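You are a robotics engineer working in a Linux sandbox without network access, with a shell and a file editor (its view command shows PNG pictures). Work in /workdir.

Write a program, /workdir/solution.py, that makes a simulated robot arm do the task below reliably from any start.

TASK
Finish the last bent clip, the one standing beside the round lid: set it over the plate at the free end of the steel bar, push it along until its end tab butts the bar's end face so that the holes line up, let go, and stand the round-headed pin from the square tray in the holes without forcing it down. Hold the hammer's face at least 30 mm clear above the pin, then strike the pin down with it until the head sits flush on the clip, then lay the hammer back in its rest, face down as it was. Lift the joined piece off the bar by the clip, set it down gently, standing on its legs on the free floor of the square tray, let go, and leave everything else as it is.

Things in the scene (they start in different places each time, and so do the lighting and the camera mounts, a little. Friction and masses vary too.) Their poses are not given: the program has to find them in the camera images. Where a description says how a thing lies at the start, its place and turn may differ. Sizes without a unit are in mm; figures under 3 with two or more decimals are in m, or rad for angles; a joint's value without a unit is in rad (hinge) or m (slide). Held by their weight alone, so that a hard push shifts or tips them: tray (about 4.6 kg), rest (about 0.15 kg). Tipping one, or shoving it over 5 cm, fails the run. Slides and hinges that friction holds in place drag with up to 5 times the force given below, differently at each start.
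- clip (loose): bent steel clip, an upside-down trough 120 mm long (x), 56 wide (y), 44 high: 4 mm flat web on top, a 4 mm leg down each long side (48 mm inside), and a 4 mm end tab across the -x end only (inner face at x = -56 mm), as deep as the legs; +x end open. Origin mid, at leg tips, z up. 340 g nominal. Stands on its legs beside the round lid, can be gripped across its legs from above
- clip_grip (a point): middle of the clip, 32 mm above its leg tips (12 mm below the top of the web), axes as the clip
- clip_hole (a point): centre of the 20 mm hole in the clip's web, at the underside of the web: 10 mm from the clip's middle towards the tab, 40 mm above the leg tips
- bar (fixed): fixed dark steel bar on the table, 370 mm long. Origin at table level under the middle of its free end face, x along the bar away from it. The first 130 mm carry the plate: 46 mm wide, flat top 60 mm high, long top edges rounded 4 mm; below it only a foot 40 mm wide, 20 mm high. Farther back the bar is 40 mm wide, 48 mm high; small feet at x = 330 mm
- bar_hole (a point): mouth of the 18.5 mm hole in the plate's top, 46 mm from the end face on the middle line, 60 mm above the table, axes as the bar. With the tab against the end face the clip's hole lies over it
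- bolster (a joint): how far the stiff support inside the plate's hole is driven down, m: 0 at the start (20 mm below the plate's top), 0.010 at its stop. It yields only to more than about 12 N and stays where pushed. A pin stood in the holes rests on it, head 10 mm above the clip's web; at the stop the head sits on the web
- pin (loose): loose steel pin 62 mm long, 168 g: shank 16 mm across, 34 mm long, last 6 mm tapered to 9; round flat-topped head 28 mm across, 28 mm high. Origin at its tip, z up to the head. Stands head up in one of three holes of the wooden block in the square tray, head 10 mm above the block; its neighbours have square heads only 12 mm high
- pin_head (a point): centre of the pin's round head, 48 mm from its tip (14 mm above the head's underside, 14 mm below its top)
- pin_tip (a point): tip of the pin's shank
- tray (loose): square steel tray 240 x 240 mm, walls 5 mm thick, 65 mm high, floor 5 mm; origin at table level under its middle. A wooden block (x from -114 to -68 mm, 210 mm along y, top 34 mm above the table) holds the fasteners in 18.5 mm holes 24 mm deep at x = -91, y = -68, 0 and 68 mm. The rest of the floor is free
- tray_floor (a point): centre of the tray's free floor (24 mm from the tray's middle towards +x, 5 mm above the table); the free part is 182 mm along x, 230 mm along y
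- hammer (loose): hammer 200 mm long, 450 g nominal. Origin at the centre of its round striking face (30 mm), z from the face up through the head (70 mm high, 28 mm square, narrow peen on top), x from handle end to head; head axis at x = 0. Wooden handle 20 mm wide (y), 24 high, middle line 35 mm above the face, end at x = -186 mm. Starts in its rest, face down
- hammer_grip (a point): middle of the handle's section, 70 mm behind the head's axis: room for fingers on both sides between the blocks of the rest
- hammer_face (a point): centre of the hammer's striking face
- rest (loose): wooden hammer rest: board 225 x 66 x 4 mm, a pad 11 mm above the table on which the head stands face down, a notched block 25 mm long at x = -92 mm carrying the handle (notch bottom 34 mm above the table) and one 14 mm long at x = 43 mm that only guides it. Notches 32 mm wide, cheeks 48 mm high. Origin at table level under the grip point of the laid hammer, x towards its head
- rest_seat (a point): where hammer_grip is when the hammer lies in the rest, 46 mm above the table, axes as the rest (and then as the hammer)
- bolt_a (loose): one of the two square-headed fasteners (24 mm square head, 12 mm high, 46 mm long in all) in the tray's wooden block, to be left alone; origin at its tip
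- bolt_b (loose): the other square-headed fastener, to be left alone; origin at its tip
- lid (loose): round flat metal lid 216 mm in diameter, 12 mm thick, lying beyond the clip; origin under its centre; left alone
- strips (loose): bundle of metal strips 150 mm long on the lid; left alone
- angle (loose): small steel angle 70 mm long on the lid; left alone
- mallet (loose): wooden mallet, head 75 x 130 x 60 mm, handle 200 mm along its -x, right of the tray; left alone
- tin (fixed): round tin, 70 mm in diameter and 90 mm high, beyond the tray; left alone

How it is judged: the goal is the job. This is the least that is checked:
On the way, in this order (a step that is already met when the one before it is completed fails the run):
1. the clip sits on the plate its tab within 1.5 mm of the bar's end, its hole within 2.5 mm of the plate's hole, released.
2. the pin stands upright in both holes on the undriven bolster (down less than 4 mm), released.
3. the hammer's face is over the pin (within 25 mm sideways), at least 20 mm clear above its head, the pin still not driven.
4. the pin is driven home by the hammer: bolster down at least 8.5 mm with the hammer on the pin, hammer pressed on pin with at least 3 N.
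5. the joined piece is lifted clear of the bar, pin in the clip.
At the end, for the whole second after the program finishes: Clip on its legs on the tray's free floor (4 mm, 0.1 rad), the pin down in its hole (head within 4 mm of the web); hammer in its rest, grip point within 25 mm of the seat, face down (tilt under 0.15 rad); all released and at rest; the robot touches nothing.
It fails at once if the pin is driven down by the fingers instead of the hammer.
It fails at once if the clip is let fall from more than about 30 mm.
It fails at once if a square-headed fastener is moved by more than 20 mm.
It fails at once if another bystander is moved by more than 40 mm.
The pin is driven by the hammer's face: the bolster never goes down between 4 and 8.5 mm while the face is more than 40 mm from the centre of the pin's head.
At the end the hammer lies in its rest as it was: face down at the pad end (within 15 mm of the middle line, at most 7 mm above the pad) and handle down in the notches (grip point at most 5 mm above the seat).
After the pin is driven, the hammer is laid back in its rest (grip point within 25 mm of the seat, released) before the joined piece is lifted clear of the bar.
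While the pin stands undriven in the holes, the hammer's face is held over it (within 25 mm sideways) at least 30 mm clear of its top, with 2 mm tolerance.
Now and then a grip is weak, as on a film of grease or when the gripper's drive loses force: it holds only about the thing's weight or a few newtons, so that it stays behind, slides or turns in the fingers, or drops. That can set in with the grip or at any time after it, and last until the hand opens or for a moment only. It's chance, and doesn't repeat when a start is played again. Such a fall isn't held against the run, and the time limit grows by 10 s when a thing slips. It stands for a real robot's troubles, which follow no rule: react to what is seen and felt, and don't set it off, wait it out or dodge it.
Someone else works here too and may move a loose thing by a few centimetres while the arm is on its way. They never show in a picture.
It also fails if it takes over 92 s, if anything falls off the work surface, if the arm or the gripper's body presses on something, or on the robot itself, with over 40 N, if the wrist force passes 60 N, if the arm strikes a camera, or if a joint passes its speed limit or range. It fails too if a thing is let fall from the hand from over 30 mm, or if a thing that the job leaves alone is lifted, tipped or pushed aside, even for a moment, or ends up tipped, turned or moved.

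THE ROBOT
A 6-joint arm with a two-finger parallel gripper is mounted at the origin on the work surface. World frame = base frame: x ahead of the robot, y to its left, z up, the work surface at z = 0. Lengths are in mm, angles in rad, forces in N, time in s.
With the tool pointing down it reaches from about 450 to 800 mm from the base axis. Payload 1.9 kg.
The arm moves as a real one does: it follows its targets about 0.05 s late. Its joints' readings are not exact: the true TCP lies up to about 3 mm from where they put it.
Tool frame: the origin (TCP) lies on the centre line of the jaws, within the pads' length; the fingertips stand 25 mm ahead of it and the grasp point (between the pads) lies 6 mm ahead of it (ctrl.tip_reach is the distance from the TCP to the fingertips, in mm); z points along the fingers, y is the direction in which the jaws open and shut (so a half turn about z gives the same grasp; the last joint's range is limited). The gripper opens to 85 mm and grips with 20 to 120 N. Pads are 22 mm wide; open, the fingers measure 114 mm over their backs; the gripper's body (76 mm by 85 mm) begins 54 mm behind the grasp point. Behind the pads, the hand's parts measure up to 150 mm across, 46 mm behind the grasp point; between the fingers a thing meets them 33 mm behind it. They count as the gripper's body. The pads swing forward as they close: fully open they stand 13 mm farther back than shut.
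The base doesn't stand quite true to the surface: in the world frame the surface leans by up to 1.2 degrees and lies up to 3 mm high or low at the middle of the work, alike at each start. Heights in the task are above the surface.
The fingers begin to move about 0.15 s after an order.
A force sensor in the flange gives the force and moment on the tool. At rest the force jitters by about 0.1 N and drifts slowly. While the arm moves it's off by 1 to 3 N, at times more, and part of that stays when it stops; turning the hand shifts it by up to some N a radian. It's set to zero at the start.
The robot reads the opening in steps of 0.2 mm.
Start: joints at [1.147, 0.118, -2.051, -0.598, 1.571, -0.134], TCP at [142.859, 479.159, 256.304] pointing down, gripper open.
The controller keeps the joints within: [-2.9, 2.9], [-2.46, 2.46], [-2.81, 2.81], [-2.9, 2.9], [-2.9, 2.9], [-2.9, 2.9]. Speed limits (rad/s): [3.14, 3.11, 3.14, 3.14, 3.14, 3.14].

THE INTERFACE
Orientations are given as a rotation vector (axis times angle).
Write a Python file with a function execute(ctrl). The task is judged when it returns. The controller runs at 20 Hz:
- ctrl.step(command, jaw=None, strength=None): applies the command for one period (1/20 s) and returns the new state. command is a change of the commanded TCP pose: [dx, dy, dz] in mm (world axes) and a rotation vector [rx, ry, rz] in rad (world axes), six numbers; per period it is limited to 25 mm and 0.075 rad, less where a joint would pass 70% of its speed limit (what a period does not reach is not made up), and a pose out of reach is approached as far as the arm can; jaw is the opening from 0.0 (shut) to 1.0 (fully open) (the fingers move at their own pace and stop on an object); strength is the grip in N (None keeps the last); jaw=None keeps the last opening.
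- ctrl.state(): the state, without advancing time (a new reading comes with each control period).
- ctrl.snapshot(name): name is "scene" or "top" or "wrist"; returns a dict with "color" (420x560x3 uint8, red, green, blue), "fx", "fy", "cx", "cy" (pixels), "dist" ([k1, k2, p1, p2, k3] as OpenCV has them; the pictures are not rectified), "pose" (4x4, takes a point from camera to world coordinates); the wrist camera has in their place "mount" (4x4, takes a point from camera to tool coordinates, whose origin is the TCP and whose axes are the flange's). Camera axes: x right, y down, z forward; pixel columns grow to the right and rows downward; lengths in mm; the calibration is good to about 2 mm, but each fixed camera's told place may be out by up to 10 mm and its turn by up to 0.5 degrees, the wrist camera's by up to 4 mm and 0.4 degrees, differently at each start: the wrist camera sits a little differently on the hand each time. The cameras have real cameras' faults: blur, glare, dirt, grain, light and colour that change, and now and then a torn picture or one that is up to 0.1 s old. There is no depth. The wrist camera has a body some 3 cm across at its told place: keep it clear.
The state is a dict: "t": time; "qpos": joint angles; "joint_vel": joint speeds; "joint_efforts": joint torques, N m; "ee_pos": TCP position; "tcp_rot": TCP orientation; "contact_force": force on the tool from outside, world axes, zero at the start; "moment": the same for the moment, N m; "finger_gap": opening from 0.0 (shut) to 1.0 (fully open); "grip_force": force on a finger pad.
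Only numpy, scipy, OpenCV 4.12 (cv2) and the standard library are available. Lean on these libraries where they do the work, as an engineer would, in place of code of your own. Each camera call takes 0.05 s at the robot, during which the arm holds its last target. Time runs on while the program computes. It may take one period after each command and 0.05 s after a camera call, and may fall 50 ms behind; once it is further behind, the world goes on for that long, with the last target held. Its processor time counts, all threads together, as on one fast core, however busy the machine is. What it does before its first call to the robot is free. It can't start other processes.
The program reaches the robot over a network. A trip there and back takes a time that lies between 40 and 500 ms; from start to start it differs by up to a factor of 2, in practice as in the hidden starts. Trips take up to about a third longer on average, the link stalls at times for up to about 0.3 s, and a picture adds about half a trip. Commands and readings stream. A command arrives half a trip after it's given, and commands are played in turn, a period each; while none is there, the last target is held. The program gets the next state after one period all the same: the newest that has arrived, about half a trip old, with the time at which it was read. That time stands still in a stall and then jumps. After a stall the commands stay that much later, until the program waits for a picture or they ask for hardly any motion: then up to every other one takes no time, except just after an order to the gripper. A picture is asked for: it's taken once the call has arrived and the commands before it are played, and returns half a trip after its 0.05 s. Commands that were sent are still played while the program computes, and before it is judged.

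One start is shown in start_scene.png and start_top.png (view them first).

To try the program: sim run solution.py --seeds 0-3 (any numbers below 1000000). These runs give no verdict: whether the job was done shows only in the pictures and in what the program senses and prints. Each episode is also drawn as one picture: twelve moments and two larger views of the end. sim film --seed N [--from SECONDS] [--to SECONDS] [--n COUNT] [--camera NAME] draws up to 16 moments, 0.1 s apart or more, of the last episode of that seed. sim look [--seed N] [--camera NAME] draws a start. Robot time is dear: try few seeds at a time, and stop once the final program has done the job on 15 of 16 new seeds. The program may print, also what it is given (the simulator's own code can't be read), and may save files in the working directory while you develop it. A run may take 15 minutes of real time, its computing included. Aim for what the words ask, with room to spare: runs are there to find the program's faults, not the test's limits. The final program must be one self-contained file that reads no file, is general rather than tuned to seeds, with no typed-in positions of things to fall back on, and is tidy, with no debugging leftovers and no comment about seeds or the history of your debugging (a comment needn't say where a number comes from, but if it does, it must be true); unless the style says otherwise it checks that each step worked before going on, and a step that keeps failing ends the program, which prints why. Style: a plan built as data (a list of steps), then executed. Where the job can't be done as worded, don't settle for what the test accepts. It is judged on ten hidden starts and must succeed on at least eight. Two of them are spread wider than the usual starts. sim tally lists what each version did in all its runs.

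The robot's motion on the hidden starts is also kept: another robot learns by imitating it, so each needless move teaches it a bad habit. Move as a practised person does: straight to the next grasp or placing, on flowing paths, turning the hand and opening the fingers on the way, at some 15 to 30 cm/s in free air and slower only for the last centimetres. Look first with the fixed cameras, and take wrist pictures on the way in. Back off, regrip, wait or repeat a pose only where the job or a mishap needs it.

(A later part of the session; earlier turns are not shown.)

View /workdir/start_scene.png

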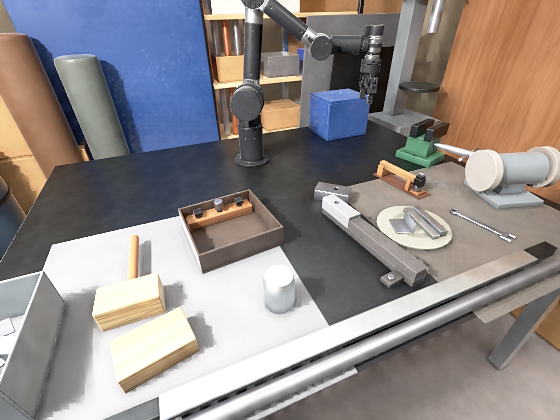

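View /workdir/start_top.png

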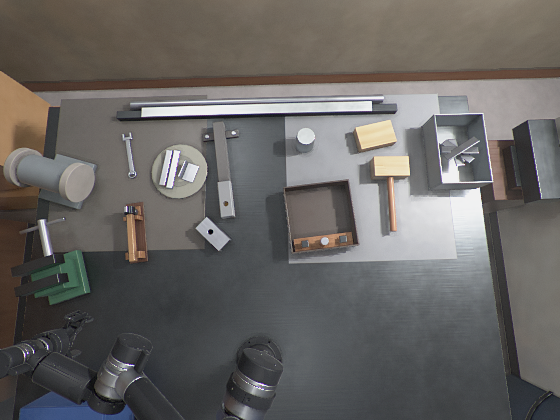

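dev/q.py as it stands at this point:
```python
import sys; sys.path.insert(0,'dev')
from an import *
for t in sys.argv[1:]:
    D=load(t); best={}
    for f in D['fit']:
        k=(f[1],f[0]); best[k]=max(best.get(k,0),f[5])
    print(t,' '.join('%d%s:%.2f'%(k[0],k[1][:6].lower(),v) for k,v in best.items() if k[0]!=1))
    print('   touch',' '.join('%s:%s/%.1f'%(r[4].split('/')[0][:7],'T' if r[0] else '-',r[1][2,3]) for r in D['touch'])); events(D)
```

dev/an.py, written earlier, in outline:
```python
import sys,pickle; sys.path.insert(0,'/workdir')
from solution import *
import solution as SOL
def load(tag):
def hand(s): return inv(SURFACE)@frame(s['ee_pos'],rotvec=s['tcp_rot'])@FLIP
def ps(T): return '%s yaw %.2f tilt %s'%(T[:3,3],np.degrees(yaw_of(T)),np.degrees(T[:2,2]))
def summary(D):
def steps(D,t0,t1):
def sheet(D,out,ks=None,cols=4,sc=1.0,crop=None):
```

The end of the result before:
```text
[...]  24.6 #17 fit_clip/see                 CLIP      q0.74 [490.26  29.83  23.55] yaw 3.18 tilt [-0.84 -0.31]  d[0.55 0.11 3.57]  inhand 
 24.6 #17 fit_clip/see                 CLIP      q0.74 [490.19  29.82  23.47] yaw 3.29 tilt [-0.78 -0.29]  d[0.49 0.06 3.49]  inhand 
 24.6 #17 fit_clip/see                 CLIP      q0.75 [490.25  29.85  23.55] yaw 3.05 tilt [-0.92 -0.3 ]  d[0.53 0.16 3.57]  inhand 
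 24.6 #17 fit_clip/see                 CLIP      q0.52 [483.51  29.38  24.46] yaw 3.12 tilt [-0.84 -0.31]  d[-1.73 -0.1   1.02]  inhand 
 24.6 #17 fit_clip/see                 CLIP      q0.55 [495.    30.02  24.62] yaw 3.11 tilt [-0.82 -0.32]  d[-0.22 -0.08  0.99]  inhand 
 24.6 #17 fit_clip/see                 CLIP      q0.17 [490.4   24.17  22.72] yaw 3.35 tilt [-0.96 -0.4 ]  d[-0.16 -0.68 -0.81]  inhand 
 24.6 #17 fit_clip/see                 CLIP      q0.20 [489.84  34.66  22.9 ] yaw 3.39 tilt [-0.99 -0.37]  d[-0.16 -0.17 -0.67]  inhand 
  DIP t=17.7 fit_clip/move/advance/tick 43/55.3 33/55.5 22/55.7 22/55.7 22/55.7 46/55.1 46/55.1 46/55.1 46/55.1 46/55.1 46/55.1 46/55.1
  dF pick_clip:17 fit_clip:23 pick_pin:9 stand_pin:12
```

```bash
cd /workdir && python3 dev/q.py f_120; python3 -c "
import sys; sys.path.insert(0,'dev')
from an import *
D=load('f_120'); print([(i,s[4][:22],round(s[2]['t'],1)) for i,s in enumerate(D['snap'])])
for f in D['fit']:
    if f[1]<2: print(f[0],round(f[5],2),ps(f[4]))
best={}
for f in D['fit']:
    k=(f[1],f[0])
    if k not in best or f[5]>best[k][5]: best[k]=f
D['fit']=list(best.values())
sheet(D,'m.png',ks=[0,1,2,7,10,14,15,18,23],cols=3,sc=1.2)"
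```

View /workdir/m.png

```text
f_120 0hand:0.91 2clip:0.43 3clip:0.44 4clip:0.44 5clip:0.45 6clip:0.46 7clip:0.76 8clip:0.80 9clip:0.81 10clip:0.63 11clip:0.68 12clip:0.69 13clip:0.77 14clip:0.69 14plate:0.70 15clip:0.73 16clip:0.69 17clip:0.75 18tray_n:0.59 18pin_to:0.55 18bolt_t:0.42 19tray_n:0.60 19pin_to:0.53 19bolt_t:0.46 20tray_n:0.62 20pin_to:0.53 20bolt_t:0.42 21tray_n:0.57 21pin_to:0.53 21bolt_t:0.42 22tray_n:0.55 22pin_to:0.53 22bolt_t:0.39 23tray_n:0.61 23pin_to:0.55 23bolt_t:0.41 24tray_n:0.58 24pin_to:0.61 24bolt_t:1.00 25tray_n:0.61 25pin_to:0.53 25bolt_t:0.41 26held_p:0.64 27pin:0.09 28pin:0.13 29pin:0.13 30pin:0.10 31pin:0.13 32tray_n:0.53 32pin_to:0.58 32bolt_t:1.00 33tray_n:0.58 33pin_to:0.54 33bolt_t:1.00 34tray_n:0.55 34pin_to:0.59 34bolt_t:1.00 35tray_n:0.54 35pin_to:0.56 35bolt_t:1.00 36tray_n:0.52 36pin_to:0.57 36bolt_t:1.00 37tray_n:0.59 37pin_to:0.58 37bolt_t:1.00 38tray_n:0.62 38pin_to:0.55 38bolt_t:0.75 39tray_n:0.54 39pin_to:0.58 39bolt_t:1.00 40tray_n:0.51 40pin_to:0.47 40bolt_t:1.00 41tray_n:0.53 41pin_to:0.49 41bolt_t:1.00 42tray_n:0.59 42pin_to:0.54 42bolt_t:0.88 43tray_n:0.56 43pin_to:0.56 43bolt_t:1.00 44tray_n:0.53 44pin_to:0.59 44bolt_t:1.00 45tray_n:0.53 45pin_to:0.50 45bolt_t:1.00 46tray_n:0.56 46pin_to:0.49 46bolt_t:1.00
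   touch pick_cl:-/35.9 fit_cli:T/57.3 fit_cli:T/56.2 fit_cli:T/57.0 pick_pi:-/65.3 stand_p:T/95.5
  DIP t=17.7 fit_clip/move/advance/tick 43/55.3 33/55.5 22/55.7 22/55.7 22/55.7 46/55.1 46/55.1 46/55.1 46/55.1 46/55.1 46/55.1 46/55.1
  dF pick_clip:17 fit_clip:23 pick_pin:9 stand_pin:12
[(0, 'survey/calibrate', 0.1), (1, 'survey', 0.2), (2, 'pick_clip/find_clip/se', 3.4), (3, 'pick_clip/find_clip/se', 3.6), (4, 'pick_clip/find_clip/se', 3.8), (5, 'pick_clip/find_clip/se', 4.8), (6, 'pick_clip/find_clip/se', 4.9), (7, 'pick_clip/find_clip/se', 7.2), (8, 'pick_clip/find_clip/se', 7.6), (9, 'pick_clip/find_clip/se', 8.0), (10, 'pick_clip/find_clip/se', 10.1), (11, 'pick_clip/find_clip/se', 10.3), (12, 'pick_clip/find_clip/se', 10.4), (13, 'pick_clip/find_clip/se', 11.3), (14, 'fit_clip/see_held_and/', 18.6), (15, 'fit_clip/see/look', 24.3), (16, 'fit_clip/see/look', 24.4), (17, 'fit_clip/see/look', 24.6), (18, 'pick_pin/see/look', 25.9), (19, 'pick_pin/see/look', 26.1), (20, 'pick_pin/see/look', 26.3), (21, 'pick_pin/see/look', 27.2), (22, 'pick_pin/see/look', 27.6), (23, 'pick_pin/see/look', 28.5), (24, 'pick_pin/see/look', 28.8), (25, 'pick_pin/see/look', 29.1), (26, 'stand_pin/look', 32.9), (27, 'stand_pin/see/look', 37.1), (28, 'stand_pin/see/look', 37.3), (29, 'stand_pin/see/look', 37.4), (30, 'stand_pin/see/look', 38.3), (31, 'stand_pin/see/look', 38.6), (32, 'pick_pin/see/look', 39.8), (33, 'pick_pin/see/look', 40.0), (34, 'pick_pin/see/look', 40.3), (35, 'pick_pin/see/look', 41.3), (36, 'pick_pin/see/look', 41.6), (37, 'pick_pin/see/look', 42.6), (38, 'pick_pin/see/look', 42.9), (39, 'pick_pin/see/look', 43.2), (40, 'pick_pin/see/look', 44.2), (41, 'pick_pin/see/look', 44.5), (42, 'pick_pin/see/look', 45.5), (43, 'pick_pin/see/look', 45.7), (44, 'pick_pin/see/look', 46.0), (45, 'pick_pin/see/look', 47.0), (46, 'pick_pin/see/look', 47.2)]
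HAND 0.53 [-2.13 -2.12  0.73] yaw -0.01 tilt [0.02 0.06]
HAND 0.69 [-0.76  1.13  1.36] yaw -0.09 tilt [-0.08  0.09]
HAND 0.83 [ 0.18  0.95 -1.96] yaw -0.25 tilt [-0.06  0.02]
HAND 0.91 [ 0.01  1.08 -2.2 ] yaw -0.26 tilt [-0.09  0.02]
BAR 0.99 [430.78  13.46   0.  ] yaw 2.66 tilt [ 0. -0.]
TRAY 0.91 [ 538.59 -181.3    -0.  ] yaw -0.35 tilt [-0. -0.]
FULL_REST 0.79 [366.41 388.31  -0.  ] yaw 13.18 tilt [-0. -0.]
CLIP 1.0 [415.05 176.45   0.  ] yaw -97.83 tilt [-0. -0.]
```

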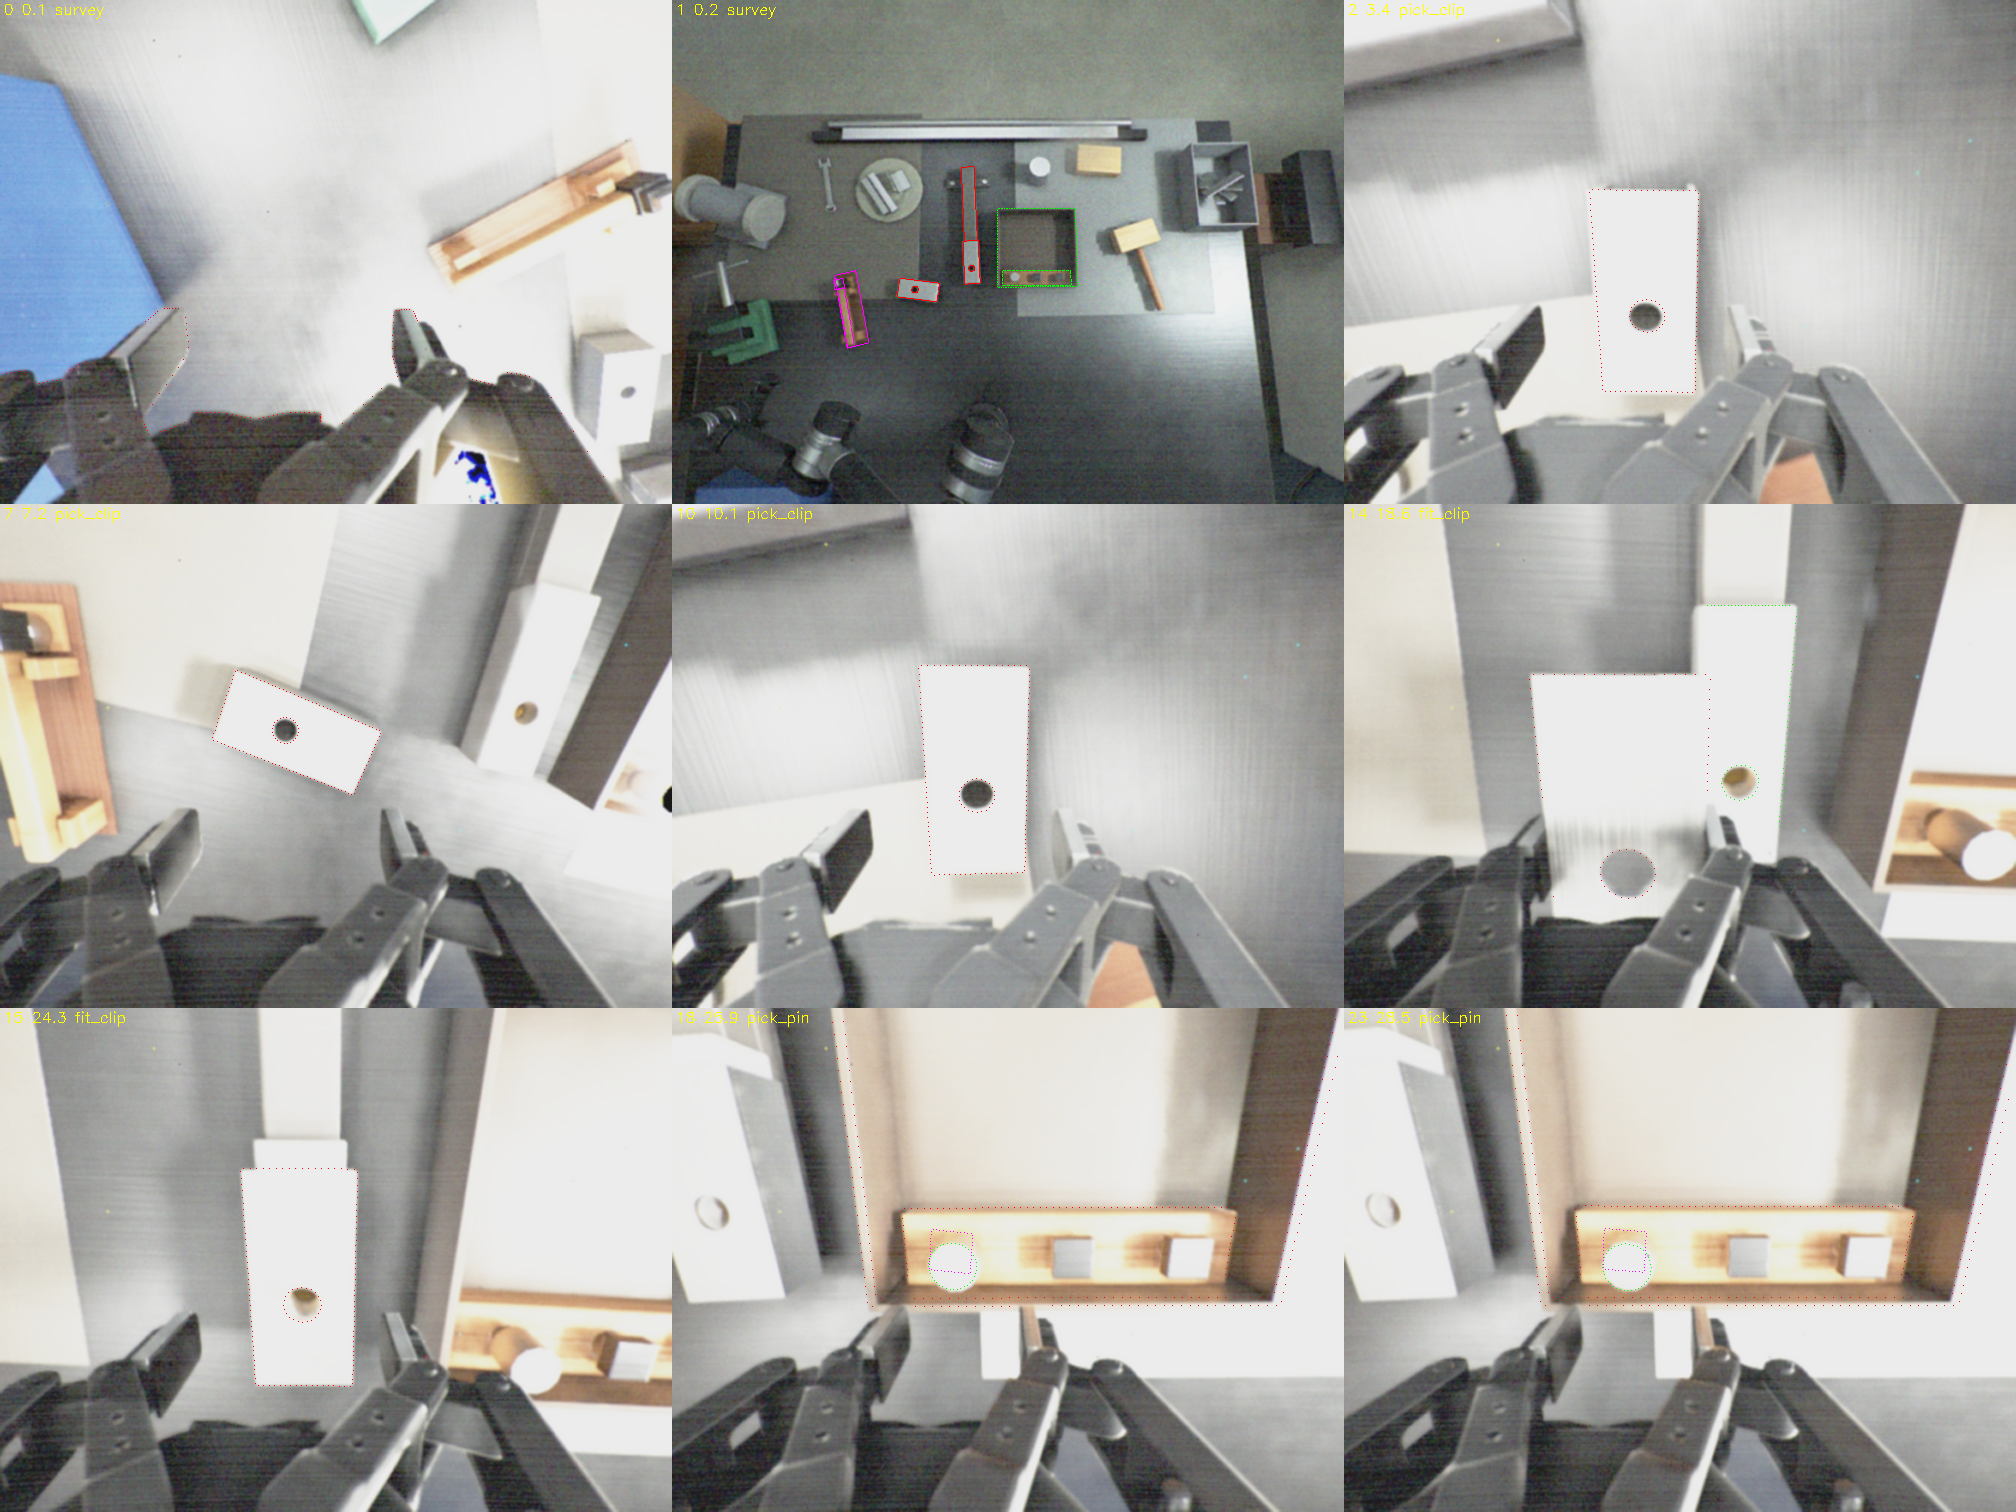

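```bash
cd /workdir && python3 -c "
import sys; sys.path.insert(0,'dev')
from an import *
D=load('f_120'); best={}
for f in D['fit']:
    k=(f[1],f[0])
    if k not in best or f[5]>best[k][5]: best[k]=f
D['fit']=list(best.values())
sheet(D,'m.png',ks=[2,18,26,27,30,14],cols=3,sc=3,crop=(170,390,130,350))
for k in (2,15,18,27): im=D['snap'][k][1]['color']; print(k,np.percentile(im.reshape(-1,3),[50,75,90,99,100],axis=0).T.tolist())
im=D['snap'][15][1]['color']; print(im[200,195:216,1]); print(im[200,288:305,1]);print(im[246,232:272,1])
import glob
for t in sorted(glob.glob('data/[bcdefg]_*.pkl')):
    D=load(t[5:-4]); print(t,[int(np.percentile(s[1]['color'][...,1],99.5)) for s in D['snap'][2:9]],[round(float((s[1]['color'].min(2)>222).mean()),2) for s in D['snap'][2:9]])
"
```

View /workdir/m.png

```text
2 [[181.0, 221.0, 235.0, 236.0, 236.0], [181.0, 221.0, 235.0, 236.0, 236.0], [178.0, 219.0, 234.0, 236.0, 236.0]]
15 [[173.0, 235.0, 236.0, 236.0, 236.0], [172.0, 234.0, 236.0, 236.0, 236.0], [168.0, 229.0, 236.0, 236.0, 236.0]]
18 [[196.0, 235.0, 236.0, 236.0, 236.0], [188.0, 233.0, 236.0, 236.0, 236.0], [177.0, 226.0, 236.0, 236.0, 236.0]]
27 [[182.0, 235.0, 236.0, 236.0, 236.0], [181.0, 234.0, 236.0, 236.0, 236.0], [177.0, 230.0, 236.0, 236.0, 236.0]]
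[156 154 155 160 158 157 158 153 160 164 226 236 236 236 236 236 236 236 236 236 236]
[236 236 236 236 236 236 236 236 187 141 129 136 133 119 140 143 146]
[236 236 236 236 236 236 236 236 236 235 236 232 218 201 179 186 175 166 163 158 154 162 163 162 167 152 160 177 183 179 195 206 213 217 231 236 236 236 236 236]
data/b_10.pkl [234, 227, 236, 236, 236, 236, 226] [0.03, 0.01, 0.03, 0.03, 0.03, 0.03, 0.0]
data/b_11.pkl [235, 231, 231, 233, 230, 230, 236] [0.03, 0.01, 0.02, 0.02, 0.02, 0.02, 0.04]
data/b_4.pkl [231, 226, 230, 236, 232, 232, 234] [0.03, 0.01, 0.03, 0.02, 0.03, 0.03, 0.02]
data/b_5.pkl [236, 235, 228, 236, 235, 236, 236] [0.02, 0.02, 0.01, 0.04, 0.03, 0.03, 0.04]
data/b_6.pkl [231, 229, 231, 233, 231, 230, 234] [0.04, 0.03, 0.04, 0.04, 0.04, 0.03, 0.04]
data/b_9.pkl [236, 236, 235, 235, 236, 236, 236] [0.02, 0.04, 0.04, 0.04, 0.04, 0.04, 0.03]
data/c_100.pkl [235, 226, 227, 230, 229, 227, 236] [0.01, 0.01, 0.01, 0.01, 0.01, 0.01, 0.02]
data/c_101.pkl [235, 207, 233, 235, 234, 235, 217] [0.03, 0.0, 0.02, 0.01, 0.02, 0.03, 0.0]
data/c_102.pkl [232, 234, 217, 210, 210, 210, 231] [0.03, 0.02, 0.0, 0.0, 0.0, 0.0, 0.01]
data/c_103.pkl [236, 235, 232, 236, 229, 229, 235] [0.04, 0.03, 0.03, 0.03, 0.03, 0.02, 0.02]
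data/d_106.pkl [235, 236, 236, 235, 234, 234, 235] [0.04, 0.04, 0.04, 0.04, 0.04, 0.04, 0.04]
data/d_107.pkl [235, 234, 236, 231, 236, 236, 207] [0.03, 0.02, 0.05, 0.01, 0.04, 0.04, 0.0]
data/d_108.pkl [236, 236, 232, 216, 228, 223, 236] [0.03, 0.03, 0.01, 0.0, 0.01, 0.0, 0.02]
data/d_109.pkl [236, 223, 235, 234, 235, 235, 235] [0.02, 0.0, 0.02, 0.02, 0.02, 0.02, 0.01]
data/e_110.pkl [233, 231, 231, 236, 236, 236, 236] [0.02, 0.01, 0.04, 0.17, 0.08, 0.18, 0.18]
data/e_111.pkl [229, 227, 232, 235, 233, 234, 224] [0.03, 0.03, 0.03, 0.03, 0.03, 0.03, 0.0]
data/e_112.pkl [216, 208, 212, 195, 219, 217, 172] [0.0, 0.0, 0.0, 0.0, 0.0, 0.0, 0.0]
data/e_113.pkl [212, 211, 235, 236, 236, 236, 216] [0.0, 0.0, 0.02, 0.03, 0.04, 0.03, 0.0]
data/f_104.pkl [206, 206, 235, 233, 236, 235, 217] [0.0, 0.0, 0.02, 0.01, 0.04, 0.04, 0.0]
data/f_105.pkl [236, 236, 236, 235, 236, 236, 236] [0.07, 0.1, 0.08, 0.09, 0.08, 0.1, 0.1]
data/f_118.pkl [215, 230, 224, 223, 235, 219, 210] [0.0, 0.0, 0.0, 0.0, 0.01, 0.0, 0.0]
data/f_119.pkl [231, 217, 230, 235, 229, 229, 227] [0.03, 0.0, 0.01, 0.03, 0.01, 0.01, 0.01]
data/f_120.pkl [236, 236, 236, 236, 236, 236, 236] [0.22, 0.22, 0.22, 0.22, 0.22, 0.25, 0.24]
data/g_114.pkl [231, 231, 236, 236, 236, 236, 236] [0.02, 0.02, 0.04, 0.06, 0.04, 0.05, 0.05]
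data/g_115.pkl [232, 229, 231, 235, 231, 236, 236] [0.02, 0.0, 0.0, 0.03, 0.01, 0.01, 0.02]
data/g_116.pkl [235, 236, 236, 236, 236, 236, 236] [0.04, 0.12, 0.04, 0.14, 0.08, 0.08, 0.08]
data/g_117.pkl [231, 217, 228, 235, 231, 234, 218] [0.02, 0.0, 0.01, 0.03, 0.03, 0.03, 0.0]
```

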